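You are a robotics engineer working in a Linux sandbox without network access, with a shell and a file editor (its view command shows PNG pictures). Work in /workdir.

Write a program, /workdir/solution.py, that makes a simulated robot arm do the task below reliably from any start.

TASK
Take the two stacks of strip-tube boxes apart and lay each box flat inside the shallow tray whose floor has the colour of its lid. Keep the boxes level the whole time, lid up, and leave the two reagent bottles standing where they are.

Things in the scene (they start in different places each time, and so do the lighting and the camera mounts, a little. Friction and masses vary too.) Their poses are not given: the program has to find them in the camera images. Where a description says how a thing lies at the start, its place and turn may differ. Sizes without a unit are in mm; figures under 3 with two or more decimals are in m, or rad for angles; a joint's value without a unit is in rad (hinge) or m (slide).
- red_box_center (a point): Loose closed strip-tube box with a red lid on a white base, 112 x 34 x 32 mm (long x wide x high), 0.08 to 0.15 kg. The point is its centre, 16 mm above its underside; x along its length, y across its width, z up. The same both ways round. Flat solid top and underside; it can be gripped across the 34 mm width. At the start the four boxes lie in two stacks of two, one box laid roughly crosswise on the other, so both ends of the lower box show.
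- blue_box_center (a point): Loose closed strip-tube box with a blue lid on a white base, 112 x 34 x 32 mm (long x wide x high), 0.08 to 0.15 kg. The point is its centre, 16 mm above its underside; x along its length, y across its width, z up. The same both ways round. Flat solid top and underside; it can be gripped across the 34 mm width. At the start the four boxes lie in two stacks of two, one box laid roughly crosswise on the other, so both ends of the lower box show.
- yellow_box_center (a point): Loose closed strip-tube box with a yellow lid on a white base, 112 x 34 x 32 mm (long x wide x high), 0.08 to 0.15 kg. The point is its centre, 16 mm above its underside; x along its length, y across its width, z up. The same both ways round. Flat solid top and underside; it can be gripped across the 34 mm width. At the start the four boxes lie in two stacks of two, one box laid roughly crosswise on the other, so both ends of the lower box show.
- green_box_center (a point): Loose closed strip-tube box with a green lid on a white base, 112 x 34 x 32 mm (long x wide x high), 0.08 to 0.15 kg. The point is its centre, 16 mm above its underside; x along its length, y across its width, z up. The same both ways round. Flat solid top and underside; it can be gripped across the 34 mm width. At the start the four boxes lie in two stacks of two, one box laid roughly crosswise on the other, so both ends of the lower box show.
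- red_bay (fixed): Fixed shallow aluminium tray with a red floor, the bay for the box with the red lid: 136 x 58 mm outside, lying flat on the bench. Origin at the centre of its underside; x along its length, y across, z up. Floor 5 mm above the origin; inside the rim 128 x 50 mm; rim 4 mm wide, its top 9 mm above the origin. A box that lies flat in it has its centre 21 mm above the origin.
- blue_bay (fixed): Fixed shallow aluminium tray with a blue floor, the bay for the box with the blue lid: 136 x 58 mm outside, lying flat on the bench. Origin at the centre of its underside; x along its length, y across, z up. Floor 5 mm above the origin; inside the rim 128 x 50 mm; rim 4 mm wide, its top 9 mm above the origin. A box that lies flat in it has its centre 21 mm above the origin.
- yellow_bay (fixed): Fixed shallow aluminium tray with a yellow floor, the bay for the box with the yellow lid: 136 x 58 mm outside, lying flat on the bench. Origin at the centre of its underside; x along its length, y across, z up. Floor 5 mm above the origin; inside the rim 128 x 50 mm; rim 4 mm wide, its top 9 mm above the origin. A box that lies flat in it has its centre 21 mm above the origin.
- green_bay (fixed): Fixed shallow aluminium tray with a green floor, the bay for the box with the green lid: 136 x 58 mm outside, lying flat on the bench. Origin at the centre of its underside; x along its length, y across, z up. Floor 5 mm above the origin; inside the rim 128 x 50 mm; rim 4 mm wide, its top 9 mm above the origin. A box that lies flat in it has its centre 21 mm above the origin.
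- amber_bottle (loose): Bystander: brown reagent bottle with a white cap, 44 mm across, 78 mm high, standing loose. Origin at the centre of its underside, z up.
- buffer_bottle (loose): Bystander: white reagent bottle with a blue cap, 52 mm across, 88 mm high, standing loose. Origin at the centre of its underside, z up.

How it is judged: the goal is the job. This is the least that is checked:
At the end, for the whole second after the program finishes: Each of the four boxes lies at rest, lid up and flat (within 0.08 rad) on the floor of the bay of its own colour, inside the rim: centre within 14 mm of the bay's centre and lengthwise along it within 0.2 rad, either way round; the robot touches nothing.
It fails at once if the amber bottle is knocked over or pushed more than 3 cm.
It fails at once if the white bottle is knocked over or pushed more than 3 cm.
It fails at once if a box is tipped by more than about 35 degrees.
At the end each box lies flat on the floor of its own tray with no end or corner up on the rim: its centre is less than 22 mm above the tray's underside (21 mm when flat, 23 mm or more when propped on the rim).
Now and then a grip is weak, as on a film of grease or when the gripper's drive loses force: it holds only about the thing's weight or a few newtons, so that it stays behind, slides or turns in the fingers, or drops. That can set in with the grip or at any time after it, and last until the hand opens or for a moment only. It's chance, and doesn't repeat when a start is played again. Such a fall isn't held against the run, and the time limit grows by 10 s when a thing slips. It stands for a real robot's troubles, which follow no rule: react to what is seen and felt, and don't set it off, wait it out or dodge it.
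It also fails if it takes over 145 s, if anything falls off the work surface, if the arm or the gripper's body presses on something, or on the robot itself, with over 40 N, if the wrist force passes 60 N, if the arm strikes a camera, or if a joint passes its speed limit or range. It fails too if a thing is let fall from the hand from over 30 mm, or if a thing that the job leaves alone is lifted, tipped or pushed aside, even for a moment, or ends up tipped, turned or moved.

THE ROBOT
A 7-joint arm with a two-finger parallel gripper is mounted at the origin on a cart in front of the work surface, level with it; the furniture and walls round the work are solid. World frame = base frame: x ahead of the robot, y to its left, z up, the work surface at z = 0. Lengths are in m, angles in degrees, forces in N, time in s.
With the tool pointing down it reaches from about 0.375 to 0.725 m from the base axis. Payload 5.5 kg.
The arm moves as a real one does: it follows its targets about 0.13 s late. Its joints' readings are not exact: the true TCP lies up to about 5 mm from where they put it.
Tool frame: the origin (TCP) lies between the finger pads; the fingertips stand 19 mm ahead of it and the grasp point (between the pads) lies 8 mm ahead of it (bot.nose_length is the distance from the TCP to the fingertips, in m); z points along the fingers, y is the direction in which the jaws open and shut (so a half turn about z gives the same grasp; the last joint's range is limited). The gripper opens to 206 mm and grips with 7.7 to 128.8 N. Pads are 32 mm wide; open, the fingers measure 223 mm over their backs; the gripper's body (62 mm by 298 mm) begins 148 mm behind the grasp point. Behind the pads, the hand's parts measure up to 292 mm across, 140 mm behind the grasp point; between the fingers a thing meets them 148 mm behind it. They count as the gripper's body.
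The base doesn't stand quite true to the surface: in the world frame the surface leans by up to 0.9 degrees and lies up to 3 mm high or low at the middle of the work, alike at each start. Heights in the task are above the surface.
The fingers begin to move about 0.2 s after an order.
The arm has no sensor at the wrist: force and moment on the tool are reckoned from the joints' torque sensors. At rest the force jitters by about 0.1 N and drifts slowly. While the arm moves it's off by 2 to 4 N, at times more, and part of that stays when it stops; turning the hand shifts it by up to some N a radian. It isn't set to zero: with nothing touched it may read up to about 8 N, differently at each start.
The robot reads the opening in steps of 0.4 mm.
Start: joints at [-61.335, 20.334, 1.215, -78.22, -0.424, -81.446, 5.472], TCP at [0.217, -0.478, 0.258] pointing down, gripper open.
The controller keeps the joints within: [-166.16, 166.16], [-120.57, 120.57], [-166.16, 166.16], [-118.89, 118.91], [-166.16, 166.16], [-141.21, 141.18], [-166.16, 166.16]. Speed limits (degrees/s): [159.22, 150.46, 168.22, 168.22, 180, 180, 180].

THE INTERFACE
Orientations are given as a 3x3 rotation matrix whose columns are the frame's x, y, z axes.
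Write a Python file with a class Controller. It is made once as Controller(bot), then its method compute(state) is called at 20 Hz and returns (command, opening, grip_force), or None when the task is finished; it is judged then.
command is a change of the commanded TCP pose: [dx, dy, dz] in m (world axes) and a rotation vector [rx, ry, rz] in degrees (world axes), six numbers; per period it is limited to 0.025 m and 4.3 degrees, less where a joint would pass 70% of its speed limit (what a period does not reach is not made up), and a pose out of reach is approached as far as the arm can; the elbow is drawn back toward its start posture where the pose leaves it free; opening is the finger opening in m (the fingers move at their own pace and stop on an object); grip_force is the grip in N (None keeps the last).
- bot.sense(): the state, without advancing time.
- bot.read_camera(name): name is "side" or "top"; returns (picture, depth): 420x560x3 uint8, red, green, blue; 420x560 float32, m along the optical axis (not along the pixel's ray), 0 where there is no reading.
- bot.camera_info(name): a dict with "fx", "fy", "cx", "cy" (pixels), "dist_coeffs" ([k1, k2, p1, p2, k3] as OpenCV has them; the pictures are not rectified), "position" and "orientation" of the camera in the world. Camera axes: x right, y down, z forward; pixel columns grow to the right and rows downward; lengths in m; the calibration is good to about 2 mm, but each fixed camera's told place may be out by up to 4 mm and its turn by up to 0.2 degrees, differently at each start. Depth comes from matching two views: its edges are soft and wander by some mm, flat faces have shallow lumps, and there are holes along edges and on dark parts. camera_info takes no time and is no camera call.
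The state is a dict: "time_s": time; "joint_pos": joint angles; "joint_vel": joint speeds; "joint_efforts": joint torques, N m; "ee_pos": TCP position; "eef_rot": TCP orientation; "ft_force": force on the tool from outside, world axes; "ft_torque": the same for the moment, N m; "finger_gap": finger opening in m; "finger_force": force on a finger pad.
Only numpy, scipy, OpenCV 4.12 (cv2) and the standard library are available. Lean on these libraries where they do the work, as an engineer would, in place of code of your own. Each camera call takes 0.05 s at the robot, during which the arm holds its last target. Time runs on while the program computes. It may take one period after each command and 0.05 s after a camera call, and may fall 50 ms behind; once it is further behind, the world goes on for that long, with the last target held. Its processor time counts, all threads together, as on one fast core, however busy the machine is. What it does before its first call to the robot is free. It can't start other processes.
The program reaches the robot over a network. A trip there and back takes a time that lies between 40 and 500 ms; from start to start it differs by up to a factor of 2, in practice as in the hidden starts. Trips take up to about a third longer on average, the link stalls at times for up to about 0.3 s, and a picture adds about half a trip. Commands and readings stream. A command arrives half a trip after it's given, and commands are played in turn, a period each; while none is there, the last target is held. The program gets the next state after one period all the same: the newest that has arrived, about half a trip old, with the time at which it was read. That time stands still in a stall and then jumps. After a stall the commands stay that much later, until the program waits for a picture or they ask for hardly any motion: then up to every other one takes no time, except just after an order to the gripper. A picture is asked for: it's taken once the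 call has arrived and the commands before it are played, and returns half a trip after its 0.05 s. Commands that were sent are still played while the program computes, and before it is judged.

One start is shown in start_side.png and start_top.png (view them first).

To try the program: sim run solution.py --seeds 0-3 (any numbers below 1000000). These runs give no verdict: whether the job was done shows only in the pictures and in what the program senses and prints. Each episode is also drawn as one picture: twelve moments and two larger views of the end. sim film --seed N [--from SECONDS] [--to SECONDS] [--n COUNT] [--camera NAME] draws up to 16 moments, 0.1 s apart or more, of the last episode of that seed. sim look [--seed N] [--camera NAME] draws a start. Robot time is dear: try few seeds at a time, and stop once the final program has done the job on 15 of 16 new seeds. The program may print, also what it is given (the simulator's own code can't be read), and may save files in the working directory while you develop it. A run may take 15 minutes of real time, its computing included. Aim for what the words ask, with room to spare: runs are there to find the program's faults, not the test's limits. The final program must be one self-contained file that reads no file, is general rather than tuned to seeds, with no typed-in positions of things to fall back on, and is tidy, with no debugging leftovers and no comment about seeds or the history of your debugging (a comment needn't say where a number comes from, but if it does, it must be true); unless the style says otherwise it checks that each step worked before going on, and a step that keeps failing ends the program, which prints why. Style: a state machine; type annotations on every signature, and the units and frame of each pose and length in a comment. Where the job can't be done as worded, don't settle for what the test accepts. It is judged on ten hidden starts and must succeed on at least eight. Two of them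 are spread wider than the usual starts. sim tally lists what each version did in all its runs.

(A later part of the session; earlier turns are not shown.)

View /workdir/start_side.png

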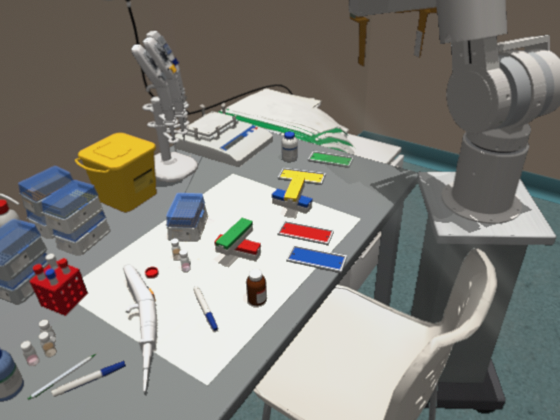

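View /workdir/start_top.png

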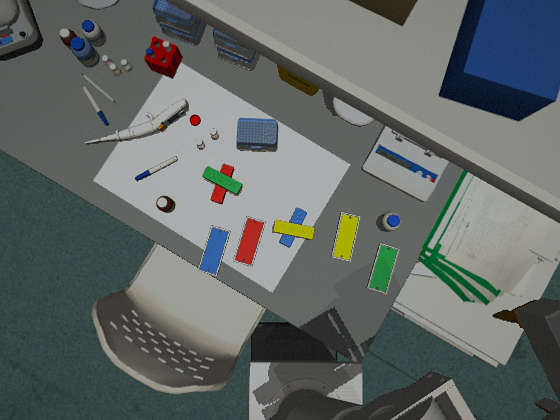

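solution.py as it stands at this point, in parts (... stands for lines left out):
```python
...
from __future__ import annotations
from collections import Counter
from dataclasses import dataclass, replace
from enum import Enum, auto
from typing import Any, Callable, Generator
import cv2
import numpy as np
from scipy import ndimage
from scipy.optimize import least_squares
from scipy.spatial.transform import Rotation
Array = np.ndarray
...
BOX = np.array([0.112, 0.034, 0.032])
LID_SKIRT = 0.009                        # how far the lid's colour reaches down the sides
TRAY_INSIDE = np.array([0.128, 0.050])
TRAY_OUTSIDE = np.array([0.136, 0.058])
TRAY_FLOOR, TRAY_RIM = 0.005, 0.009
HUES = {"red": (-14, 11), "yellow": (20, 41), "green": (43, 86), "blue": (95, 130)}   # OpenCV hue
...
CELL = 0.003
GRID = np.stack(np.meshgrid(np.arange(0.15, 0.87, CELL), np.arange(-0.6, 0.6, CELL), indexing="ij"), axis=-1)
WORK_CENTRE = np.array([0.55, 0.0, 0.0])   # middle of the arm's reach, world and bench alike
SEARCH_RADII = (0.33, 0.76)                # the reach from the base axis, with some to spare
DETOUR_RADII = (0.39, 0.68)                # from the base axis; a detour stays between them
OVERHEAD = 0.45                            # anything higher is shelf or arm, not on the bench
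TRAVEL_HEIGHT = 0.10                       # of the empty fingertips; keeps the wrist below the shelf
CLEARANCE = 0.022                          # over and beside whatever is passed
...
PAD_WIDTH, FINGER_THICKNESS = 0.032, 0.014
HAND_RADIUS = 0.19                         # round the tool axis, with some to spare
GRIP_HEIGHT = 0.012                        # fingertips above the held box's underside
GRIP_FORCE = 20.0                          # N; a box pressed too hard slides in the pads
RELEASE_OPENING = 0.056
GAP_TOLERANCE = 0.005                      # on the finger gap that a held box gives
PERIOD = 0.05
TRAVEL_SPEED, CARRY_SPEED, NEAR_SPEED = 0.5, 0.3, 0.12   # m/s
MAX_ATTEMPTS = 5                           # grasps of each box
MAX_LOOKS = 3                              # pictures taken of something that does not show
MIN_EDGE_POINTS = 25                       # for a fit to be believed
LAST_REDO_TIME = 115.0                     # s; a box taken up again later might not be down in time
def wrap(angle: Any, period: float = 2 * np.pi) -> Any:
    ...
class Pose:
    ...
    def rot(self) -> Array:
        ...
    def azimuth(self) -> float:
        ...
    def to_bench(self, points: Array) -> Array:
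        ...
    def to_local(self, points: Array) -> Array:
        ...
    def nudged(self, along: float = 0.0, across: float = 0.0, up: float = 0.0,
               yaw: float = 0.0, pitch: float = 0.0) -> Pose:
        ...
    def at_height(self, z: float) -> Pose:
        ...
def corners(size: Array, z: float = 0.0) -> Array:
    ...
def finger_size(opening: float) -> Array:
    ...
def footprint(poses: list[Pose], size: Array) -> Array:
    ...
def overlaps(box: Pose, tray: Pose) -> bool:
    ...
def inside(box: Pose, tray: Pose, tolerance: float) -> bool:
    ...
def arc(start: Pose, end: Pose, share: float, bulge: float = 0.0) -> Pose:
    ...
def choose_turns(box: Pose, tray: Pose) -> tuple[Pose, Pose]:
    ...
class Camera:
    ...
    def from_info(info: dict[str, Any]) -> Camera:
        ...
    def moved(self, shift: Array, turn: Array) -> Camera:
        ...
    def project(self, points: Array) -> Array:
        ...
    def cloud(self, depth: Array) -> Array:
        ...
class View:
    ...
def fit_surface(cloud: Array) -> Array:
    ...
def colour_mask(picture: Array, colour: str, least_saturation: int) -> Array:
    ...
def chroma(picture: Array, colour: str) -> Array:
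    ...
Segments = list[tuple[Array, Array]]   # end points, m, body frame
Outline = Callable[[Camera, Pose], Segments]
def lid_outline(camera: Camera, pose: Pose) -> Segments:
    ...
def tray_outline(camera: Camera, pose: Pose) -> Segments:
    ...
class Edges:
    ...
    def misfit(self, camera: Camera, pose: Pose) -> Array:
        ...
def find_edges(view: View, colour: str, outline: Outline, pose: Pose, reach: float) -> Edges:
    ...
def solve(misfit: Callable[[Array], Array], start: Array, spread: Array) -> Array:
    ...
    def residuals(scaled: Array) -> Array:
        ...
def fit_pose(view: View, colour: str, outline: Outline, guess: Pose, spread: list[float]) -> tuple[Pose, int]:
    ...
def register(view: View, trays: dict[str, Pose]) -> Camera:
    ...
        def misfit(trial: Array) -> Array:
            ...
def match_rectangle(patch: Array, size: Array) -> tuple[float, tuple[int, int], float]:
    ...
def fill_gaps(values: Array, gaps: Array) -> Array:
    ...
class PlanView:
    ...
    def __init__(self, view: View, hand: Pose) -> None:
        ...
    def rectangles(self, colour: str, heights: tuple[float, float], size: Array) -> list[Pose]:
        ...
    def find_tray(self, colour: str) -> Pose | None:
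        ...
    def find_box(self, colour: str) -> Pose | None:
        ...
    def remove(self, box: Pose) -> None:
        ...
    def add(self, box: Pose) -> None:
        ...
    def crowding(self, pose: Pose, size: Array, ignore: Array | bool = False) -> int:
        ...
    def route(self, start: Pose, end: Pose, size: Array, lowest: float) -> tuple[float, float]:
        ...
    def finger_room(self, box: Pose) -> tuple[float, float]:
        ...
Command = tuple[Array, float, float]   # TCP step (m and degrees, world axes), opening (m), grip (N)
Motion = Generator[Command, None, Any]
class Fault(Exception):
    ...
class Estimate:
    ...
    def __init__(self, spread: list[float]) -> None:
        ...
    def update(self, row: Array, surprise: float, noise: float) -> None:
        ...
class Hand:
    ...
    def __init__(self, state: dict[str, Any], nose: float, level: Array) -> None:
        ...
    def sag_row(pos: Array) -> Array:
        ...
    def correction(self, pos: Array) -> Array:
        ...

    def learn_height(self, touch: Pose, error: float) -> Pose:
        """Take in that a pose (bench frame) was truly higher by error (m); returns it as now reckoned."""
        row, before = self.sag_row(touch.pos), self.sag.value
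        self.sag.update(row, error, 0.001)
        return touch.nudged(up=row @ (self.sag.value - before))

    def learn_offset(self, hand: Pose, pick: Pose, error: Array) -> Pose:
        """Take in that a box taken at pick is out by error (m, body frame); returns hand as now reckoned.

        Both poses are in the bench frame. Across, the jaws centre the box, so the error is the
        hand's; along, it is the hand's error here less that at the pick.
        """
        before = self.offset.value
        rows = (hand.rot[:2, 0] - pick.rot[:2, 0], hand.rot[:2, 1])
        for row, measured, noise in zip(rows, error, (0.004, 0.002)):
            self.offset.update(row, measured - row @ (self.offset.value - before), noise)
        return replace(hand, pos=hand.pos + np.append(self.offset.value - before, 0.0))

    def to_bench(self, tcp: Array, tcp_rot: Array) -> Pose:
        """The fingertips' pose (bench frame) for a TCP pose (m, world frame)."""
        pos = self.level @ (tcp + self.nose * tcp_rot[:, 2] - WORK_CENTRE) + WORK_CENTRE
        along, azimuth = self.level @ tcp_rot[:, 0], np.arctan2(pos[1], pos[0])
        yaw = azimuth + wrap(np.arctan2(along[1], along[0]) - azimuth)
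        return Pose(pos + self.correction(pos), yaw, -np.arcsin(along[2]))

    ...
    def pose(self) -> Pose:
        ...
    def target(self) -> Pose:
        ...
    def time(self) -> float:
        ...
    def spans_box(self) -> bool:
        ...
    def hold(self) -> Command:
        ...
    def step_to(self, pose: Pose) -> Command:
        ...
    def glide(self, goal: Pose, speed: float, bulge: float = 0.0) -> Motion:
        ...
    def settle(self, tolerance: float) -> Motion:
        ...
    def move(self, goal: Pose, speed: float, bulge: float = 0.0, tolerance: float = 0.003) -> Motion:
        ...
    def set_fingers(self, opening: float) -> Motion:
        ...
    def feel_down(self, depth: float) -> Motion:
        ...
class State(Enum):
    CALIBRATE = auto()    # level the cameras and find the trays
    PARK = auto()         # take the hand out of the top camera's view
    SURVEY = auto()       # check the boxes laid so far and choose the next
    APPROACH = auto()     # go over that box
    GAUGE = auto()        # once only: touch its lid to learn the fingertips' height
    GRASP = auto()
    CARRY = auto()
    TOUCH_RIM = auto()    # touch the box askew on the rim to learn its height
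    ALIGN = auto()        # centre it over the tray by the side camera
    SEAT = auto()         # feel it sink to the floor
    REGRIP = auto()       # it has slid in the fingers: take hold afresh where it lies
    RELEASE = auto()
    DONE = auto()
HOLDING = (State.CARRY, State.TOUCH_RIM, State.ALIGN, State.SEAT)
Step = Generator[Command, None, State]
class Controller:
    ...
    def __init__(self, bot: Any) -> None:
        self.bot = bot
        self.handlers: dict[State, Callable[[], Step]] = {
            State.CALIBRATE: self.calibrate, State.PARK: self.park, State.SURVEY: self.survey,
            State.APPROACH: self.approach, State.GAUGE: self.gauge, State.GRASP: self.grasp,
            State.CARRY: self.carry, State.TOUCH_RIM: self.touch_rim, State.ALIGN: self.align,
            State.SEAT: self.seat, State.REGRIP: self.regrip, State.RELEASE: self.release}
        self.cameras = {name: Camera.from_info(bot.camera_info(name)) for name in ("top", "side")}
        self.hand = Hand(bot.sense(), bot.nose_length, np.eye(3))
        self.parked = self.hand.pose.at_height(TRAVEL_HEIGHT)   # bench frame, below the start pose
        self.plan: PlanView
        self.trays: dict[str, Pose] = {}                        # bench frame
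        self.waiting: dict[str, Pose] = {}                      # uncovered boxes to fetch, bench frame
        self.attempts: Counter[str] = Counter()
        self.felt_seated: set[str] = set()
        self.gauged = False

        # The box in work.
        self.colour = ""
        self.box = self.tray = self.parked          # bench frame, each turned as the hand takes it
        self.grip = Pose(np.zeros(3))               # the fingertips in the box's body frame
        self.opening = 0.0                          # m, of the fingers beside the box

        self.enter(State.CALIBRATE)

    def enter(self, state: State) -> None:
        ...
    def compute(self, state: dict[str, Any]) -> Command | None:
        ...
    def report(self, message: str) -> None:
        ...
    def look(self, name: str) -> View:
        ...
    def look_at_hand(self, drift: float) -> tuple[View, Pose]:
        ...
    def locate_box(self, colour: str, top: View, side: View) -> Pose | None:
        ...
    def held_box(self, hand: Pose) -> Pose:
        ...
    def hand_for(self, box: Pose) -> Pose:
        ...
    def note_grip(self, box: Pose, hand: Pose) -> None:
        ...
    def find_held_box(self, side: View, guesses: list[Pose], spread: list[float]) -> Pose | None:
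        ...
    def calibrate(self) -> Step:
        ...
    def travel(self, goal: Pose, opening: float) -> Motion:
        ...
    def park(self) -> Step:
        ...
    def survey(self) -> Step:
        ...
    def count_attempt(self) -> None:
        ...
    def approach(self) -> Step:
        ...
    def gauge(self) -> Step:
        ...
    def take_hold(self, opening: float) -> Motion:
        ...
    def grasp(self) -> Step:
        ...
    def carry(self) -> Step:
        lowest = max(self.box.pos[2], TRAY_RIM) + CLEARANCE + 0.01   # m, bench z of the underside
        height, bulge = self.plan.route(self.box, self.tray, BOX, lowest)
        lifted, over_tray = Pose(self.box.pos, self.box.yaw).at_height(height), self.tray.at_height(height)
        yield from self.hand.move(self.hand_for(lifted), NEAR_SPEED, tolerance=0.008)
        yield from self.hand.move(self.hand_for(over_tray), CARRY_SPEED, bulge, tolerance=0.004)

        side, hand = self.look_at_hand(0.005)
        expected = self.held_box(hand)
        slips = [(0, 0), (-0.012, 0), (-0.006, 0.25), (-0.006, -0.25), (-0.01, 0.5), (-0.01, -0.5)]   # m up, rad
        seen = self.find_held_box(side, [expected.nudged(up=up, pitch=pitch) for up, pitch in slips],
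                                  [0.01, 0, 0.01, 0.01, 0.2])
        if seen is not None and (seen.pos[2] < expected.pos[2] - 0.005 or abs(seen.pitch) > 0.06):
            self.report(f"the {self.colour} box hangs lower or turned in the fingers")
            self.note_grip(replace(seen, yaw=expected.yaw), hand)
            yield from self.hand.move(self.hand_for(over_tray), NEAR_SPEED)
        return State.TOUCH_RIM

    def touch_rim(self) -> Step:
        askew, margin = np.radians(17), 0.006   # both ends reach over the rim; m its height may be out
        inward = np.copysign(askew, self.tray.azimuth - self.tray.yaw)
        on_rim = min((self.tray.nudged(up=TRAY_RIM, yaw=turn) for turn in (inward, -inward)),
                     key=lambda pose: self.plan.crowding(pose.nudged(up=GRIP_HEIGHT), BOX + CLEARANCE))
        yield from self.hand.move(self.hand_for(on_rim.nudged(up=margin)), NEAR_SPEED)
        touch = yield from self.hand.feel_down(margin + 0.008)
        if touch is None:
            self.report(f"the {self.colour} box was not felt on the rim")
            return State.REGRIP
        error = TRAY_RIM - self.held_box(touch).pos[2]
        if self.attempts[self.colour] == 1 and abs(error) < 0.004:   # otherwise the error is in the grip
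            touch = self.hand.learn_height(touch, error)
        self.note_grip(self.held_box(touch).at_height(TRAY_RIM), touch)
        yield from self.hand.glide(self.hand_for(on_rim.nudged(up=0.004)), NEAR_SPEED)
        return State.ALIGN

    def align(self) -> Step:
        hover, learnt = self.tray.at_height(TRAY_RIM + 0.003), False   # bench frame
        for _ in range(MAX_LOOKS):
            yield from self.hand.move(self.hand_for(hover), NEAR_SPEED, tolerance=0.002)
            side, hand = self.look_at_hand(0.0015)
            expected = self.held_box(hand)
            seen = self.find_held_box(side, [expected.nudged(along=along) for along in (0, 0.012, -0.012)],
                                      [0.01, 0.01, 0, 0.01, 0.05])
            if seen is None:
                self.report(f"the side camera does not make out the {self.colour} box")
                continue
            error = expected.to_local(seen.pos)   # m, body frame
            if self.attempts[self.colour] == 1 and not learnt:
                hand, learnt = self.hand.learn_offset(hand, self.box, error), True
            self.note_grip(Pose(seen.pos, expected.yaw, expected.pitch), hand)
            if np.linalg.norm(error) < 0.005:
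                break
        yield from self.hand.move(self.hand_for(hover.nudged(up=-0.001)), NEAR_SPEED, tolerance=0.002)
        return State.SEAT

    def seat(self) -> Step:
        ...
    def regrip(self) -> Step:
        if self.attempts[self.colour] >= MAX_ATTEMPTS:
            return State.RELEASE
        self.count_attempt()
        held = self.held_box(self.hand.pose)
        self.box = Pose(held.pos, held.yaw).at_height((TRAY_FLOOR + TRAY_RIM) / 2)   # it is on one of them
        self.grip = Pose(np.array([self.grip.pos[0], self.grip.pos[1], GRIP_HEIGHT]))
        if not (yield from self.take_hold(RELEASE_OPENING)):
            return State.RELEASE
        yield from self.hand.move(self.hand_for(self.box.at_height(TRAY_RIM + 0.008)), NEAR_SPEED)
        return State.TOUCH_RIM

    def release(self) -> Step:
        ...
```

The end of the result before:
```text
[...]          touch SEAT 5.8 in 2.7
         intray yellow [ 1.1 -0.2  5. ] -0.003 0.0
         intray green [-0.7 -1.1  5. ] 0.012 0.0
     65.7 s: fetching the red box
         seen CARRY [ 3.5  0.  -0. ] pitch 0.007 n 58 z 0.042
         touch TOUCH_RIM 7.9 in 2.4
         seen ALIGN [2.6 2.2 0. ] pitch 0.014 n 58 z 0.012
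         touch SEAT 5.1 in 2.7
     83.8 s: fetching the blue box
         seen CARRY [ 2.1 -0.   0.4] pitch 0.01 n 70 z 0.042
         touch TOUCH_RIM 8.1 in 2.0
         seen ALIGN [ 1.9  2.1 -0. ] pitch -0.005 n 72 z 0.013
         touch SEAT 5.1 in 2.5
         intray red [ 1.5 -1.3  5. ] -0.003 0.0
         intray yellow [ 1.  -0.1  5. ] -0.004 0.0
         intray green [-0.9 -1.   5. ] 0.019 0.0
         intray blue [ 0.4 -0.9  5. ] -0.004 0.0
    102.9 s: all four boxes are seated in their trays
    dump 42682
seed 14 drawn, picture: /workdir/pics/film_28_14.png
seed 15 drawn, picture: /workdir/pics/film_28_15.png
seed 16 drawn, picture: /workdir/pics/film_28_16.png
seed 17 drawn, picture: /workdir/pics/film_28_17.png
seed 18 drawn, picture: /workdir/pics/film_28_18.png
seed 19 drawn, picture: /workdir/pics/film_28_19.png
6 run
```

```bash
cd /workdir; cat > an2.py <<'E'
import pickle,sys,numpy as np
for a in sys.argv[1:]:
    k,t0,t1=a.split(':');L=pickle.load(open(f'd/r{k}.pkl','rb'))['log'];print(a)
    print(' '.join('%s%.1f:%.1f/%.0f'%(n[0],st['ee_pos'][2]*1e3,st['ft_force'][2],st['finger_force']) for i,(n,st,tcp,op) in enumerate(L) if float(t0)<st['time_s']<float(t1) and i%3==0))
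E
python3 an2.py 42304:34:38.6 42542:76:80.5 44483:36:40.5 41677:17.5:21.6 41677:23.5:33 41677:46:49.5 42682:17.8:22.3 42682:24:37; sim film --seed 18 --from 19 --to 34 --n 12 --camera side
```

```text
42304:34:38.6
T43.9:-0.0/19 T43.2:-1.5/19 T42.7:-1.5/19 T42.0:-1.6/19 T41.6:-2.1/19 T41.2:-1.7/19 T40.6:-1.5/19 T40.1:-1.9/19 T39.6:-1.3/19 T39.0:-1.2/19 T38.5:-1.4/19 T38.0:-1.2/19 T37.4:-1.5/19 T37.0:-1.4/19 T36.4:-1.0/19 T35.8:-1.2/19 T35.4:1.2/19 T34.9:1.0/19 T34.4:0.7/19 T33.9:0.9/19 T33.3:1.2/19 T32.8:1.8/19 T32.3:1.8/19 T31.7:1.8/19 T31.2:1.5/19 T30.7:1.6/19 T30.2:1.9/19 T29.6:1.7/19 R29.1:1.4/19 R28.6:1.8/19 R28.3:0.3/0
42542:76:80.5
T42.2:0.4/15 T41.7:0.7/15 T41.5:0.6/15 T41.1:0.0/15 T40.4:-0.3/15 T40.1:0.4/15 T39.4:0.3/15 T38.9:0.4/15 T38.4:1.1/15 T37.8:1.7/15 T37.3:1.2/15 T36.7:1.2/15 T36.1:0.3/15 T35.6:0.2/15 T35.1:-0.3/15 T34.5:0.5/15 T34.0:4.0/15 T33.6:3.8/15 T32.9:3.5/15 T32.5:3.8/15 T31.9:3.7/15 T31.3:3.6/15 T30.8:3.1/15 T30.2:3.1/15 T29.7:2.2/15 T29.2:2.6/15 T28.6:3.3/15 R28.1:3.7/15 R27.5:3.6/15 R27.1:4.2/15
44483:36:40.5
T42.9:-1.9/20 T42.4:-2.3/20 T41.8:-1.7/20 T41.3:-1.7/20 T40.9:-1.3/20 T40.2:-1.6/20 T39.5:-1.7/20 T38.9:-1.6/20 T38.2:-0.6/20 T37.6:-1.1/20 T36.9:-1.4/20 T36.3:-1.1/20 T35.7:-0.6/20 T35.0:1.2/20 T34.5:0.7/20 T33.8:2.0/20 T33.2:1.4/20 T32.6:1.2/20 T32.0:0.9/20 T31.3:0.9/20 T30.7:1.9/20 T30.0:2.1/20 T29.4:1.4/20 T29.0:1.6/20 T28.1:1.6/20 T27.9:2.0/20 T27.5:1.6/20 R26.9:1.3/20 R26.3:1.1/20 R26.2:-0.2/0
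41677:17.5:21.6
T44.0:0.3/20 T43.3:-0.9/20 T42.9:0.0/20 T43.0:-0.9/20 T42.3:-0.3/20 T41.5:-0.7/20 T40.9:0.1/20 T40.2:0.3/20 T39.5:-0.5/20 T38.9:-0.7/20 T38.2:0.0/20 T37.6:-0.1/20 T36.9:0.3/20 T36.2:-0.4/20 T35.5:-0.1/20 T34.9:1.7/20 T34.3:2.3/20 T33.6:2.5/20 T32.8:2.7/20 T32.2:2.7/20 T31.5:3.4/20 T30.8:2.4/20 T30.1:2.1/20 T29.5:1.4/20 T28.8:1.8/20 R28.1:2.4/20 R27.5:8.2/20
41677:23.5:33
T47.2:-1.4/20 T47.2:-1.7/20 T47.3:-1.0/20 T46.8:-1.6/20 T45.4:-1.3/20 T44.8:-1.8/20 T44.4:-0.9/20 T43.7:-1.4/20 T43.2:-1.1/20 T42.4:-0.1/20 T41.8:-0.6/20 T41.2:-0.2/20 T40.4:-0.2/20 T39.7:-0.3/20 T39.1:0.2/20 T38.4:0.2/20 T37.7:-0.3/20 T37.0:-0.3/20 T36.4:0.2/20 T35.7:2.2/20 T35.1:1.8/20 T34.5:2.4/20 T33.8:2.7/20 T33.1:2.5/20 T32.4:2.1/20 T31.6:2.1/20 T31.0:1.6/20 T30.3:1.4/20 R29.6:2.9/20 R29.1:12.8/20 R29.0:1.3/0 R28.7:1.0/0 R28.7:1.2/0 R28.8:0.2/0 R30.7:0.3/0 R34.1:-0.0/0 R35.1:-0.9/0 R35.2:-0.5/0 R35.4:-0.8/0 R35.6:0.0/20 R35.6:-0.2/20 R35.7:-1.4/20 R39.9:-2.0/20 R46.2:-1.8/20 T47.1:-1.7/20 T47.1:-1.6/20 T47.1:-1.6/20 T46.6:-1.1/20 T45.1:-1.4/20 T44.2:-0.0/20 T43.8:-0.6/20 T42.9:0.1/20 T42.3:-0.4/20 T41.7:-0.7/20 T41.0:0.3/20 T40.4:-0.4/20 T39.6:-0.2/20 T39.0:-0.3/20 T38.3:-0.4/20 T37.7:-0.8/20 T36.9:-0.9/20 T36.3:-0.5/20 T35.6:2.4/20
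41677:46:49.5
T67.9:-0.9/20 T53.5:-1.0/20 T50.8:-0.5/20 T49.7:-0.4/20 T48.8:-0.7/20 T47.9:-0.7/20 T47.6:-0.2/20 T47.1:-0.3/20 T46.4:-0.2/20 T45.9:-0.8/20 T45.3:-1.1/20 T44.6:-0.2/20 T44.1:0.1/20 T43.4:-0.6/20 T42.9:-0.3/20 T42.3:-0.6/20 T41.6:0.2/20 T41.0:0.3/20 T40.5:1.0/20 T39.8:-0.0/20 T39.2:0.2/20 T38.6:0.2/20 T38.0:-0.1/20
42682:17.8:22.3
T52.5:2.4/20 T52.0:1.8/20 T51.4:2.0/20 T50.8:2.3/20 T50.3:2.1/20 T49.5:1.9/20 T48.8:2.5/20 T48.3:2.5/20 T47.6:2.4/20 T46.9:2.5/20 T46.3:2.8/20 T45.6:2.9/20 T44.9:3.3/20 T44.3:3.3/20 T43.6:3.9/20 T43.0:2.0/20 T42.4:2.8/20 T41.9:2.6/20 T41.3:1.7/20 T40.6:2.0/20 T40.1:2.4/20 T39.4:3.3/20 T38.9:3.0/20 T38.3:2.3/20 T37.7:2.8/20 T37.1:2.8/20 T36.5:2.2/20 R36.0:10.5/20 R35.9:17.9/20 R35.7:2.3/0
42682:24:37
T45.5:1.5/20 T44.8:2.1/20 T43.8:1.4/20 T43.1:2.3/20 T42.8:1.9/20 T42.1:2.2/20 T41.5:3.5/20 T40.8:3.3/20 T40.3:2.8/20 T39.9:2.8/20 T39.3:2.2/20 T38.6:2.8/20 T38.0:2.3/20 T37.3:2.8/20 T36.7:2.8/20 T36.1:2.0/20 T35.4:2.9/20 T34.8:3.4/20 T34.2:5.4/20 T33.6:4.8/20 T33.0:4.7/20 T32.4:5.0/20 T31.7:5.2/20 T31.1:5.1/20 T30.5:5.3/20 T29.9:5.9/20 T29.2:5.7/20 T28.6:5.9/20 R28.0:5.2/20 R27.4:5.3/20 R27.1:3.1/0 R27.1:3.3/0 R27.1:3.1/0 R27.1:3.0/0 R29.3:3.3/0 R33.7:1.5/0 R34.9:2.3/0 R35.0:2.3/0 R35.1:2.8/0 R35.3:1.9/20 R35.4:1.7/20 R35.5:1.3/20 R38.8:0.7/20 R46.1:2.4/20 T47.0:1.1/20 T47.0:1.4/20 T47.1:0.8/34 T46.5:2.2/20 T44.8:1.7/20 T44.1:1.3/20 T43.8:1.8/20 T43.0:2.4/20 T42.5:2.6/20 T41.9:2.3/20 T41.4:7.7/20 T40.9:7.8/20 A40.8:8.5/20 A40.8:4.7/20 A42.5:1.7/20 A45.7:2.2/20 A45.7:2.1/20 A45.1:0.7/20 A45.0:1.6/20 A44.8:2.7/20 A43.4:1.7/20 A43.1:1.8/20 A44.2:1.8/20 A45.0:1.8/20 S44.8:1.6/20 S44.0:1.1/20 S43.5:2.9/20 S43.1:2.5/20 S42.6:2.1/20 S42.2:3.3/20 S41.9:2.2/20 S41.5:2.7/20 S41.2:2.7/20 S40.9:5.5/20 R40.7:8.4/20 R40.5:8.1/20 R40.4:7.5/20 R40.4:2.6/0 R41.2:2.7/0
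picture: /workdir/pics/part_0_18.png
```

```bash
cd /workdir; python3 - <<'E'
s=open('solution.py').read()
def R(a,b):
    global s
    assert s.count(a)==1,a
    s=s.replace(a,b)
def between(a,b,new):
    global s
    i=s.index(a);j=s.index(b,i) if b else len(s)
    s=s[:i]+new+s[j:]
between("    def learn_offset","    def to_bench(self, tcp",'''    def learn_offset(self, hand: Pose, row: Array, error: float, noise: float) -> Pose:
        """Take in that row . offset is greater by error (m); returns hand (bench frame) as now reckoned."""
        before = self.offset.value
        self.offset.update(row, error, noise)
        return replace(hand, pos=hand.pos + np.append(self.offset.value - before, 0.0))

''')
between("        if seen is not None and (seen.pos[2] <","    def touch_rim",'''        self.droop = 0.0
        if seen is not None:
            along, _, up = expected.to_local(seen.pos)   # m, body frame
            if self.attempts[self.colour] == 1:
                # Along its length the box is out by the hand's error here less that at the pick.
                hand = self.hand.learn_offset(hand, hand.rot[:2, 0] - self.box.rot[:2, 0], along, 0.004)
            # A box nearer the side camera looks just like a lower one, so a small droop stays in doubt.
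            self.droop = float(np.clip(-up, 0.0, 0.008))
            slid, turned = min(up + self.droop, 0.0), seen.pitch if abs(seen.pitch) > 0.06 else 0.0   # m, rad
            self.note_grip(expected.nudged(along=along, up=slid, pitch=turned), hand)
            if slid or turned:
                self.report(f"the {self.colour} box seems to have shifted in the fingers")
                yield from self.hand.move(self.hand_for(over_tray), NEAR_SPEED)
        return State.TOUCH_RIM

''')
R('''        askew, margin = np.radians(17), 0.006   # both ends reach over the rim; m its height may be out
''','''        askew = np.radians(21)                      # so that both ends reach over the rim
        margin = max(0.006, self.droop + 0.003)     # m above the rim from which to feel for it
''')
R("        self.opening = 0.0                          # m, of the fingers beside the box\n","        self.opening = 0.0                          # m, of the fingers beside the box\n        self.droop = 0.0                            # m it may hang lower than the grip says\n")
R("        hover, learnt = self.tray.at_height(TRAY_RIM + 0.003), False   # bench frame","        hover = self.tray.at_height(TRAY_RIM + 0.003)   # bench frame")
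between("            if self.attempts[self.colour] == 1 and not learnt:","            self.note_grip(Pose(seen.pos, expected.yaw",'''            # The jaws centre the box, so across its width the error is the hand's own.
            hand = self.hand.learn_offset(hand, hand.rot[:2, 1], error[1], 0.002)
''')
R("        self.grip = Pose(np.array([self.grip.pos[0], self.grip.pos[1], GRIP_HEIGHT]))\n","        self.grip, self.droop = Pose(self.grip.pos).at_height(GRIP_HEIGHT), 0.0\n")
R("self.box.at_height(TRAY_RIM + 0.008)","self.box.at_height(TRAY_RIM + 0.006)")
open('solution.py','w').write(s)
E
sed -n '1,65p' solution.py; sed -n '/-- motion/,$p' solution.py
```

```text
"""Unstack four strip-tube boxes and lay each in the tray of its lid's colour.

The top camera finds trays and boxes. A box has only 8 mm of play in its tray, which is less
than the errors of the cameras and the arm together, so the held box is measured at the tray:
it is touched askew on the rim to learn its height, the side camera then tells its place, and
it counts as seated once it has been felt to sink from the rim to the floor.

Frames
    world  the arm's base frame, as the joint readings give it.
    bench  the world as the top camera sees it, levelled so that the work surface is z = 0.
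    body   a box's or tray's own frame: x along, y across, z up, origin mid underside.
Lengths are in m, angles in rad, forces in N and times in s unless a comment says otherwise.
"""
from __future__ import annotations

from collections import Counter
from dataclasses import dataclass, replace
from enum import Enum, auto
from typing import Any, Callable, Generator

import cv2
import numpy as np
from scipy import ndimage
from scipy.optimize import least_squares
from scipy.spatial.transform import Rotation

Array = np.ndarray

# The things (m, body frame).
BOX = np.array([0.112, 0.034, 0.032])
LID_SKIRT = 0.009                        # how far the lid's colour reaches down the sides
TRAY_INSIDE = np.array([0.128, 0.050])
TRAY_OUTSIDE = np.array([0.136, 0.058])
TRAY_FLOOR, TRAY_RIM = 0.005, 0.009
HUES = {"red": (-14, 11), "yellow": (20, 41), "green": (43, 86), "blue": (95, 130)}   # OpenCV hue

# The plan-view grid and the work space (m, bench frame).
CELL = 0.003
GRID = np.stack(np.meshgrid(np.arange(0.15, 0.87, CELL), np.arange(-0.6, 0.6, CELL), indexing="ij"), axis=-1)
WORK_CENTRE = np.array([0.55, 0.0, 0.0])   # middle of the arm's reach, world and bench alike
SEARCH_RADII = (0.33, 0.76)                # the reach from the base axis, with some to spare
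DETOUR_RADII = (0.39, 0.68)                # from the base axis; a detour stays between them
OVERHEAD = 0.45                            # anything higher is shelf or arm, not on the bench
TRAVEL_HEIGHT = 0.10                       # of the empty fingertips; keeps the wrist below the shelf
CLEARANCE = 0.022                          # over and beside whatever is passed

# The hand (m, along the tool's axes).
PAD_WIDTH, FINGER_THICKNESS = 0.032, 0.014
HAND_RADIUS = 0.19                         # round the tool axis, with some to spare
GRIP_HEIGHT = 0.012                        # fingertips above the held box's underside
GRIP_FORCE = 20.0                          # N; a box pressed too hard slides in the pads
RELEASE_OPENING = 0.056
GAP_TOLERANCE = 0.005                      # on the finger gap that a held box gives

PERIOD = 0.05
TRAVEL_SPEED, CARRY_SPEED, NEAR_SPEED = 0.5, 0.3, 0.12   # m/s
MAX_ATTEMPTS = 5                           # grasps of each box
MAX_LOOKS = 3                              # pictures taken of something that does not show
MIN_EDGE_POINTS = 25                       # for a fit to be believed
LAST_REDO_TIME = 115.0                     # s; a box taken up again later might not be down in time


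# ---------------------------------------------------------------- geometry

def wrap(angle: Any, period: float = 2 * np.pi) -> Any:
# ---------------------------------------------------------------- motion

Command = tuple[Array, float, float]   # TCP step (m and degrees, world axes), opening (m), grip (N)
Motion = Generator[Command, None, Any]


class Fault(Exception):
    """A step that has failed for good; it ends the program."""


class Estimate:
    """A few unknowns, refined by one linear measurement at a time (a Kalman update)."""

    def __init__(self, spread: list[float]) -> None:
        self.value, self.covariance = np.zeros(len(spread)), np.diag(np.square(spread))

    def update(self, row: Array, surprise: float, noise: float) -> None:
        gain = self.covariance @ row / (row @ self.covariance @ row + noise ** 2)
        self.value = self.value + gain * surprise
        self.covariance = self.covariance - np.outer(gain, row @ self.covariance)


class Hand:
    """Moves the hand. Its poses are those of the fingertips in the bench frame, x along the pads."""

    def __init__(self, state: dict[str, Any], nose: float, level: Array) -> None:
        self.state = state
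        self.nose = nose                               # m, from the TCP to the fingertips
        self.level = level                             # turns world axes into bench axes
        self.offset = Estimate([0.007, 0.007])         # m, bench x and y less what the joints give
        self.sag = Estimate([0.005, 0.006, 0.006])     # likewise for z: m at the work centre, slopes
        self.opening = float(state["finger_gap"])      # m, as ordered
        self.tcp, self.tcp_rot = state["ee_pos"], state["eef_rot"]   # as commanded; m, world frame

    @staticmethod
    def sag_row(pos: Array) -> Array:
        return np.append(1.0, pos[:2] - WORK_CENTRE[:2])

    def correction(self, pos: Array) -> Array:
        """What is added (m, bench frame) to a position that the joints give."""
        return np.append(self.offset.value, self.sag.value @ self.sag_row(pos))

    def learn_height(self, touch: Pose, error: float) -> Pose:
        """Take in that a pose (bench frame) was truly higher by error (m); returns it as now reckoned."""
        row, before = self.sag_row(touch.pos), self.sag.value
        self.sag.update(row, error, 0.001)
        return touch.nudged(up=row @ (self.sag.value - before))

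    def learn_offset(self, hand: Pose, row: Array, error: float, noise: float) -> Pose:
        """Take in that row . offset is greater by error (m); returns hand (bench frame) as now reckoned."""
        before = self.offset.value
        self.offset.update(row, error, noise)
        return replace(hand, pos=hand.pos + np.append(self.offset.value - before, 0.0))

    def to_bench(self, tcp: Array, tcp_rot: Array) -> Pose:
        """The fingertips' pose (bench frame) for a TCP pose (m, world frame)."""
        pos = self.level @ (tcp + self.nose * tcp_rot[:, 2] - WORK_CENTRE) + WORK_CENTRE
        along, azimuth = self.level @ tcp_rot[:, 0], np.arctan2(pos[1], pos[0])
        yaw = azimuth + wrap(np.arctan2(along[1], along[0]) - azimuth)
        return Pose(pos + self.correction(pos), yaw, -np.arcsin(along[2]))

    @property
    def pose(self) -> Pose:
        return self.to_bench(self.state["ee_pos"], self.state["eef_rot"])

    @property
    def target(self) -> Pose:
        return self.to_bench(self.tcp, self.tcp_rot)

    @property
    def time(self) -> float:
        return self.state["time_s"]

    @property
    def spans_box(self) -> bool:
        return abs(self.state["finger_gap"] - BOX[1]) < GAP_TOLERANCE

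    def hold(self) -> Command:
        return np.zeros(6), self.opening, GRIP_FORCE

    def step_to(self, pose: Pose) -> Command:
        """The command that brings the target to the pose (bench frame) in one period."""
        rot = self.level.T @ pose.rot @ np.diag([1, -1, -1])
        tips = self.level.T @ (pose.pos - self.correction(pose.pos) - WORK_CENTRE) + WORK_CENTRE
        tcp = tips - self.nose * rot[:, 2]
        step = np.append(tcp - self.tcp, Rotation.from_matrix(rot @ self.tcp_rot.T).as_rotvec(degrees=True))
        self.tcp, self.tcp_rot = tcp, rot
        return step, self.opening, GRIP_FORCE

    def glide(self, goal: Pose, speed: float, bulge: float = 0.0) -> Motion:
        """Move the target smoothly to the goal (bench frame) at up to speed (m/s), bowed by bulge (m)."""
        acceleration, turn_rate = 1.0, 1.3   # m/s^2, rad/s
        start = self.target
        way = [arc(start, goal, share, bulge).pos for share in np.linspace(0, 1, 13)]
        length = np.linalg.norm(np.diff(way, axis=0), axis=1).max() * (len(way) - 1)
        turn = np.hypot(goal.yaw - start.yaw, goal.pitch - start.pitch)
        duration = max(1.5 * length / speed, np.sqrt(6 * length / acceleration), 1.5 * turn / turn_rate, np.sqrt(turn))
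        for phase in np.linspace(0, 1, int(duration / PERIOD) + 2)[1:]:
            yield self.step_to(arc(start, goal, phase ** 2 * (3 - 2 * phase), bulge))

    def settle(self, tolerance: float) -> Motion:
        """Wait until the arm rests within tolerance (m) of its target; returns whether it does."""
        deadline = self.time + 2.0
        while self.time < deadline:
            before = self.state
            yield self.hold()
            pos, elapsed = self.state["ee_pos"], self.time - before["time_s"]
            still = np.linalg.norm(pos - before["ee_pos"]) < 4 * tolerance * elapsed
            turn = Rotation.from_matrix(self.tcp_rot @ self.state["eef_rot"].T).magnitude()
            if still and np.linalg.norm(pos - self.tcp) < tolerance and turn < 5 * tolerance:
                return True
        return False

    def move(self, goal: Pose, speed: float, bulge: float = 0.0, tolerance: float = 0.003) -> Motion:
        """Go to the goal (bench frame) and stop within tolerance (m) of it."""
        for _ in range(3):
            yield from self.glide(goal, speed, bulge)
            if (yield from self.settle(tolerance)):
                return
            # The arm does not make up for a step it could not take: start again from where it is.
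            self.tcp, self.tcp_rot, bulge = self.state["ee_pos"], self.state["eef_rot"], 0.0
        raise Fault(f"the arm does not reach {goal.pos.round(3)}")

    def set_fingers(self, opening: float) -> Motion:
        """Order an opening (m) and wait until the fingers are there or have closed on something."""
        closing, firm, deadline = opening < self.state["finger_gap"], 0, self.time + 3.0
        self.opening = opening
        while firm < 3 and abs(self.state["finger_gap"] - opening) > 0.002 and self.time < deadline:
            before = self.state
            yield self.hold()
            if closing and self.time > before["time_s"]:
                stopped = abs(self.state["finger_gap"] - before["finger_gap"]) < 0.0005
                firm = firm + 1 if stopped and self.state["finger_force"] > 0.2 else 0

    def feel_down(self, depth: float) -> Motion:
        """Creep down by up to depth (m) until the hand bears on something, then ease off at once.

        Returns the fingertips' pose (bench frame) at the touch, or None if there was none.
        """
        speed, lead, contact = 0.0045, 0.0017, 5.0   # m/s; m the target may run ahead of the arm; N
        pose, forces = self.target, []
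        lowest, deadline = pose.pos[2] - depth, self.time + 2.0 + 2 * depth / speed
        while self.pose.pos[2] > lowest and self.time < deadline:
            forces.append(self.state["ft_force"][2])
            if forces[-1] - np.median(forces[-20:]) > contact:
                touch = self.pose
                yield self.step_to(pose.at_height(touch.pos[2] + 0.0015))
                return touch
            z = max(pose.pos[2] - speed * PERIOD, self.pose.pos[2] - lead)
            pose = pose.at_height(min(z, pose.pos[2]))
            yield self.step_to(pose)
        return None


# ---------------------------------------------------------------- the task

class State(Enum):
    CALIBRATE = auto()    # level the cameras and find the trays
    PARK = auto()         # take the hand out of the top camera's view
    SURVEY = auto()       # check the boxes laid so far and choose the next
    APPROACH = auto()     # go over that box
    GAUGE = auto()        # once only: touch its lid to learn the fingertips' height
    GRASP = auto()
    CARRY = auto()
    TOUCH_RIM = auto()    # touch the box askew on the rim to learn its height
    ALIGN = auto()        # centre it over the tray by the side camera
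    SEAT = auto()         # feel it sink to the floor
    REGRIP = auto()       # it has slid in the fingers: take hold afresh where it lies
    RELEASE = auto()
    DONE = auto()


HOLDING = (State.CARRY, State.TOUCH_RIM, State.ALIGN, State.SEAT)
Step = Generator[Command, None, State]


class Controller:
    """The state machine. A state's handler yields a command each period and returns the next state."""

    def __init__(self, bot: Any) -> None:
        self.bot = bot
        self.handlers: dict[State, Callable[[], Step]] = {
            State.CALIBRATE: self.calibrate, State.PARK: self.park, State.SURVEY: self.survey,
            State.APPROACH: self.approach, State.GAUGE: self.gauge, State.GRASP: self.grasp,
            State.CARRY: self.carry, State.TOUCH_RIM: self.touch_rim, State.ALIGN: self.align,
            State.SEAT: self.seat, State.REGRIP: self.regrip, State.RELEASE: self.release}
        self.cameras = {name: Camera.from_info(bot.camera_info(name)) for name in ("top", "side")}
        self.hand = Hand(bot.sense(), bot.nose_length, np.eye(3))
        self.parked = self.hand.pose.at_height(TRAVEL_HEIGHT)   # bench frame, below the start pose
        self.plan: PlanView
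        self.trays: dict[str, Pose] = {}                        # bench frame
        self.waiting: dict[str, Pose] = {}                      # uncovered boxes to fetch, bench frame
        self.attempts: Counter[str] = Counter()
        self.felt_seated: set[str] = set()
        self.gauged = False

        # The box in work.
        self.colour = ""
        self.box = self.tray = self.parked          # bench frame, each turned as the hand takes it
        self.grip = Pose(np.zeros(3))               # the fingertips in the box's body frame
        self.opening = 0.0                          # m, of the fingers beside the box
        self.droop = 0.0                            # m it may hang lower than the grip says

        self.enter(State.CALIBRATE)

    def enter(self, state: State) -> None:
        self.state = state
        if state is not State.DONE:
            self.step = self.handlers[state]()

    def compute(self, state: dict[str, Any]) -> Command | None:
        self.hand.state = state
        if self.state in HOLDING and state["finger_gap"] < BOX[1] / 2:
            self.report(f"the {self.colour} box has slipped out of the fingers")
            self.enter(State.PARK)
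        while self.state is not State.DONE:
            try:
                return next(self.step)
            except StopIteration as finished:
                self.enter(finished.value)
            except Fault as fault:
                self.report(f"giving up in {self.state.name}: {fault}")
                self.enter(State.DONE)
        return None

    def report(self, message: str) -> None:
        print(f"{self.hand.time:5.1f} s: {message}")

    # ---- perception

    def look(self, name: str) -> View:
        return View(self.cameras[name], *self.bot.read_camera(name))

    def look_at_hand(self, drift: float) -> tuple[View, Pose]:
        """A side view and the fingertips' pose in it (bench frame); retaken if they crept over drift (m)."""
        for _ in range(MAX_LOOKS):
            before = self.hand.pose
            side = self.look("side")
            self.hand.state = self.bot.sense()
            if np.linalg.norm(self.hand.pose.pos - before.pos) < drift:
                break
        return side, arc(before, self.hand.pose, 0.5)

    def locate_box(self, colour: str, top: View, side: View) -> Pose | None:
        """The pose (bench frame) of an uncovered box."""
        rough = self.plan.find_box(colour)
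        if rough is None:
            return None
        if not rough.pitch:
            if colour in self.felt_seated or any(inside(rough, tray, 0.004) for tray in self.trays.values()):
                base = TRAY_FLOOR
            else:
                base = TRAY_RIM if any(overlaps(rough, tray) for tray in self.trays.values()) else 0.0
            rests = base + BOX[2] * np.arange(3)   # m, bench z at which a level box can lie here
            nearest = rests[np.abs(rests - rough.pos[2]).argmin()]
            rough = rough.at_height(nearest) if abs(nearest - rough.pos[2]) < 0.01 else rough
        # From above, a lid has no edge against the floor of its own tray.
        view = side if overlaps(rough, self.trays[colour]) else top
        pose, support = fit_pose(view, colour, lid_outline, rough, [0.004, 0.004, 0, 0.08, 0])
        return pose if support >= MIN_EDGE_POINTS else rough

    def held_box(self, hand: Pose) -> Pose:
        """Where the held box is, for a pose of the fingertips (both bench frame)."""
        turned = hand.nudged(pitch=-self.grip.pitch)
        return replace(turned, pos=turned.to_bench(-self.grip.pos))

    def hand_for(self, box: Pose) -> Pose:
        """Where the fingertips must be, for a pose of the held box (both bench frame)."""
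        return Pose(box.to_bench(self.grip.pos), box.yaw, box.pitch + self.grip.pitch)

    def note_grip(self, box: Pose, hand: Pose) -> None:
        """Take in that the held box is at that pose with the fingertips at this (bench frame)."""
        self.grip = Pose(box.to_local(hand.pos), 0.0, hand.pitch - box.pitch)

    def find_held_box(self, side: View, guesses: list[Pose], spread: list[float]) -> Pose | None:
        """The held box's pose (bench frame) in a side view, fitted from guesses, likeliest first."""
        fits = [fit_pose(side, self.colour, lid_outline, guess, spread) for guess in guesses]
        most = max(support for _, support in fits)
        return next((pose for pose, support in fits if support >= max(0.85 * most, MIN_EDGE_POINTS)), None)

    # ---- states

    def calibrate(self) -> Step:
        views = {name: self.look(name) for name in self.cameras}
        slope = np.mean([fit_surface(view.camera.cloud(view.depth)) for view in views.values()], axis=0)
        turn = np.array([-slope[1], slope[0], 0.0])
        self.hand.level = Rotation.from_rotvec(turn).as_matrix()
        self.cameras = {name: camera.moved(np.zeros(3), turn) for name, camera in self.cameras.items()}

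        for _ in range(MAX_LOOKS):
            top = self.look("top")
            self.plan = PlanView(top, self.hand.pose)
            for colour in HUES.keys() - self.trays.keys():
                rough = self.plan.find_tray(colour)
                if rough is not None:
                    tray, support = fit_pose(top, colour, tray_outline, rough, [0.01, 0.01, 0, 0.1, 0])
                    if support >= 2 * MIN_EDGE_POINTS:
                        self.trays[colour] = tray
            if len(self.trays) == len(HUES):
                self.trays = dict(sorted(self.trays.items()))
                self.cameras["side"] = register(replace(views["side"], camera=self.cameras["side"]), self.trays)
                yield from self.hand.move(self.parked, CARRY_SPEED, tolerance=0.01)
                return State.SURVEY
        raise Fault(f"no tray found for {sorted(HUES.keys() - self.trays.keys())}")

    def travel(self, goal: Pose, opening: float) -> Motion:
        """Take the empty hand over everything to above the goal (bench frame), opening it (m) on the way."""
        start, size = self.hand.target, finger_size(max(opening, RELEASE_OPENING))
        height, bulge = self.plan.route(start, goal, size, max(TRAVEL_HEIGHT, goal.pos[2]))
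        yield from self.hand.glide(start.at_height(height), CARRY_SPEED)
        self.hand.opening = opening
        yield from self.hand.move(goal.at_height(height), TRAVEL_SPEED, bulge, tolerance=0.008)

    def park(self) -> Step:
        yield from self.travel(self.parked, RELEASE_OPENING)
        return State.SURVEY

    def survey(self) -> Step:
        for _ in range(MAX_LOOKS):
            top, side = self.look("top"), self.look("side")
            self.plan = PlanView(top, self.hand.pose)
            boxes = {colour: box for colour in HUES if (box := self.locate_box(colour, top, side)) is not None}
            seen = {colour for colour, box in boxes.items() if inside(box, self.trays[colour], 0.001)}
            felt = {colour for colour, box in boxes.items()
                    if colour in self.felt_seated and overlaps(box, self.trays[colour])}
            doubtful = sorted(seen ^ felt)
            self.waiting = {colour: box for colour, box in boxes.items() if colour not in seen | felt}
            if not self.waiting and self.hand.time < LAST_REDO_TIME:
                self.waiting = {colour: boxes[colour] for colour in doubtful}
            if self.waiting:
                return State.APPROACH
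            if len(boxes) == len(HUES):
                self.report(f"out of time: not sure that {doubtful} are seated" if doubtful
                            else "all four boxes are seated in their trays")
                return State.DONE
            yield self.hand.hold()
        raise Fault(f"no upright, uncovered box found for {sorted(HUES.keys() - boxes.keys())}")

    def count_attempt(self) -> None:
        self.attempts[self.colour] += 1
        if self.attempts[self.colour] > MAX_ATTEMPTS:
            raise Fault(f"the {self.colour} box is not seated after {MAX_ATTEMPTS} attempts")

    def approach(self) -> Step:
        self.colour = max(self.waiting, key=lambda colour: self.waiting[colour].pos[2])
        self.count_attempt()
        self.report(f"fetching the {self.colour} box")
        self.felt_seated.discard(self.colour)
        self.box, self.tray = choose_turns(self.waiting.pop(self.colour), self.trays[self.colour])
        along, self.opening = self.plan.finger_room(self.box)
        self.grip = Pose(np.array([along, 0.0, GRIP_HEIGHT]))
        yield from self.travel(self.hand_for(self.box.nudged(up=BOX[2])), self.opening if self.gauged else 0.0)
        return State.GRASP if self.gauged else State.GAUGE

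    def gauge(self) -> Step:
        lid, margin = self.box.nudged(up=BOX[2]), 0.010   # bench frame; m its height may be out
        yield from self.hand.move(lid.nudged(up=margin), NEAR_SPEED)
        touch = yield from self.hand.feel_down(2 * margin)
        if touch is None:
            self.report(f"the {self.colour} box's lid is not where it was seen")
            return State.PARK
        self.hand.learn_height(touch, lid.pos[2] - touch.pos[2])
        self.gauged = True
        yield from self.hand.move(lid.nudged(up=0.008), NEAR_SPEED, tolerance=0.005)
        return State.GRASP

    def take_hold(self, opening: float) -> Motion:
        """Close on the box from that opening (m); returns whether it is between the pads."""
        yield from self.hand.set_fingers(opening)
        yield from self.hand.move(self.hand_for(self.box), NEAR_SPEED)
        yield from self.hand.set_fingers(0.0)
        self.grip = self.grip.nudged(up=self.hand.pose.pos[2] - self.hand_for(self.box).pos[2])
        if not self.hand.spans_box:
            self.report(f"the fingers did not close on the {self.colour} box")
        return self.hand.spans_box

    def grasp(self) -> Step:
        if not (yield from self.take_hold(self.opening)):
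            return State.RELEASE
        self.plan.remove(self.box)
        return State.CARRY

    def carry(self) -> Step:
        lowest = max(self.box.pos[2], TRAY_RIM) + CLEARANCE + 0.01   # m, bench z of the underside
        height, bulge = self.plan.route(self.box, self.tray, BOX, lowest)
        lifted, over_tray = Pose(self.box.pos, self.box.yaw).at_height(height), self.tray.at_height(height)
        yield from self.hand.move(self.hand_for(lifted), NEAR_SPEED, tolerance=0.008)
        yield from self.hand.move(self.hand_for(over_tray), CARRY_SPEED, bulge, tolerance=0.004)

        side, hand = self.look_at_hand(0.005)
        expected = self.held_box(hand)
        slips = [(0, 0), (-0.012, 0), (-0.006, 0.25), (-0.006, -0.25), (-0.01, 0.5), (-0.01, -0.5)]   # m up, rad
        seen = self.find_held_box(side, [expected.nudged(up=up, pitch=pitch) for up, pitch in slips],
                                  [0.01, 0, 0.01, 0.01, 0.2])
        self.droop = 0.0
        if seen is not None:
            along, _, up = expected.to_local(seen.pos)   # m, body frame
            if self.attempts[self.colour] == 1:
                # Along its length the box is out by the hand's error here less that at the pick.
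                hand = self.hand.learn_offset(hand, hand.rot[:2, 0] - self.box.rot[:2, 0], along, 0.004)
            # A box nearer the side camera looks just like a lower one, so a small droop stays in doubt.
            self.droop = float(np.clip(-up, 0.0, 0.008))
            slid, turned = min(up + self.droop, 0.0), seen.pitch if abs(seen.pitch) > 0.06 else 0.0   # m, rad
            self.note_grip(expected.nudged(along=along, up=slid, pitch=turned), hand)
            if slid or turned:
                self.report(f"the {self.colour} box seems to have shifted in the fingers")
                yield from self.hand.move(self.hand_for(over_tray), NEAR_SPEED)
        return State.TOUCH_RIM

    def touch_rim(self) -> Step:
        askew = np.radians(21)                      # so that both ends reach over the rim
        margin = max(0.006, self.droop + 0.003)     # m above the rim from which to feel for it
        inward = np.copysign(askew, self.tray.azimuth - self.tray.yaw)
        on_rim = min((self.tray.nudged(up=TRAY_RIM, yaw=turn) for turn in (inward, -inward)),
                     key=lambda pose: self.plan.crowding(pose.nudged(up=GRIP_HEIGHT), BOX + CLEARANCE))
        yield from self.hand.move(self.hand_for(on_rim.nudged(up=margin)), NEAR_SPEED)
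        touch = yield from self.hand.feel_down(margin + 0.008)
        if touch is None:
            self.report(f"the {self.colour} box was not felt on the rim")
            return State.REGRIP
        error = TRAY_RIM - self.held_box(touch).pos[2]
        if self.attempts[self.colour] == 1 and abs(error) < 0.004:   # otherwise the error is in the grip
            touch = self.hand.learn_height(touch, error)
        self.note_grip(self.held_box(touch).at_height(TRAY_RIM), touch)
        yield from self.hand.glide(self.hand_for(on_rim.nudged(up=0.004)), NEAR_SPEED)
        return State.ALIGN

    def align(self) -> Step:
        hover = self.tray.at_height(TRAY_RIM + 0.003)   # bench frame
        for _ in range(MAX_LOOKS):
            yield from self.hand.move(self.hand_for(hover), NEAR_SPEED, tolerance=0.002)
            side, hand = self.look_at_hand(0.0015)
            expected = self.held_box(hand)
            seen = self.find_held_box(side, [expected.nudged(along=along) for along in (0, 0.012, -0.012)],
                                      [0.01, 0.01, 0, 0.01, 0.05])
            if seen is None:
                self.report(f"the side camera does not make out the {self.colour} box")
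                continue
            error = expected.to_local(seen.pos)   # m, body frame
            # The jaws centre the box, so across its width the error is the hand's own.
            hand = self.hand.learn_offset(hand, hand.rot[:2, 1], error[1], 0.002)
            self.note_grip(Pose(seen.pos, expected.yaw, expected.pitch), hand)
            if np.linalg.norm(error) < 0.005:
                break
        yield from self.hand.move(self.hand_for(hover.nudged(up=-0.001)), NEAR_SPEED, tolerance=0.002)
        return State.SEAT

    def seat(self) -> Step:
        step = TRAY_RIM - TRAY_FLOOR   # m
        touch = yield from self.hand.feel_down(step + 0.006)
        if touch is None or abs(self.held_box(touch).pos[2] - TRAY_FLOOR) > step / 2:
            self.report(f"the {self.colour} box was not felt on the floor of its tray")
            return State.REGRIP if self.hand.time < LAST_REDO_TIME else State.RELEASE
        self.felt_seated.add(self.colour)
        return State.RELEASE

    def regrip(self) -> Step:
        if self.attempts[self.colour] >= MAX_ATTEMPTS:
            return State.RELEASE
        self.count_attempt()
        held = self.held_box(self.hand.pose)
        self.box = Pose(held.pos, held.yaw).at_height((TRAY_FLOOR + TRAY_RIM) / 2)   # it is on one of them
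        self.grip, self.droop = Pose(self.grip.pos).at_height(GRIP_HEIGHT), 0.0
        if not (yield from self.take_hold(RELEASE_OPENING)):
            return State.RELEASE
        yield from self.hand.move(self.hand_for(self.box.at_height(TRAY_RIM + 0.006)), NEAR_SPEED)
        return State.TOUCH_RIM

    def release(self) -> Step:
        yield from self.hand.set_fingers(max(RELEASE_OPENING, self.hand.state["finger_gap"]))
        if self.hand.state["finger_gap"] < BOX[1] + GAP_TOLERANCE:
            raise Fault("the fingers do not open")
        self.plan.add(self.tray.at_height(TRAY_RIM))
        undisturbed = self.colour in self.felt_seated   # so the last survey still holds
        return State.APPROACH if self.waiting and undisturbed else State.PARK
```

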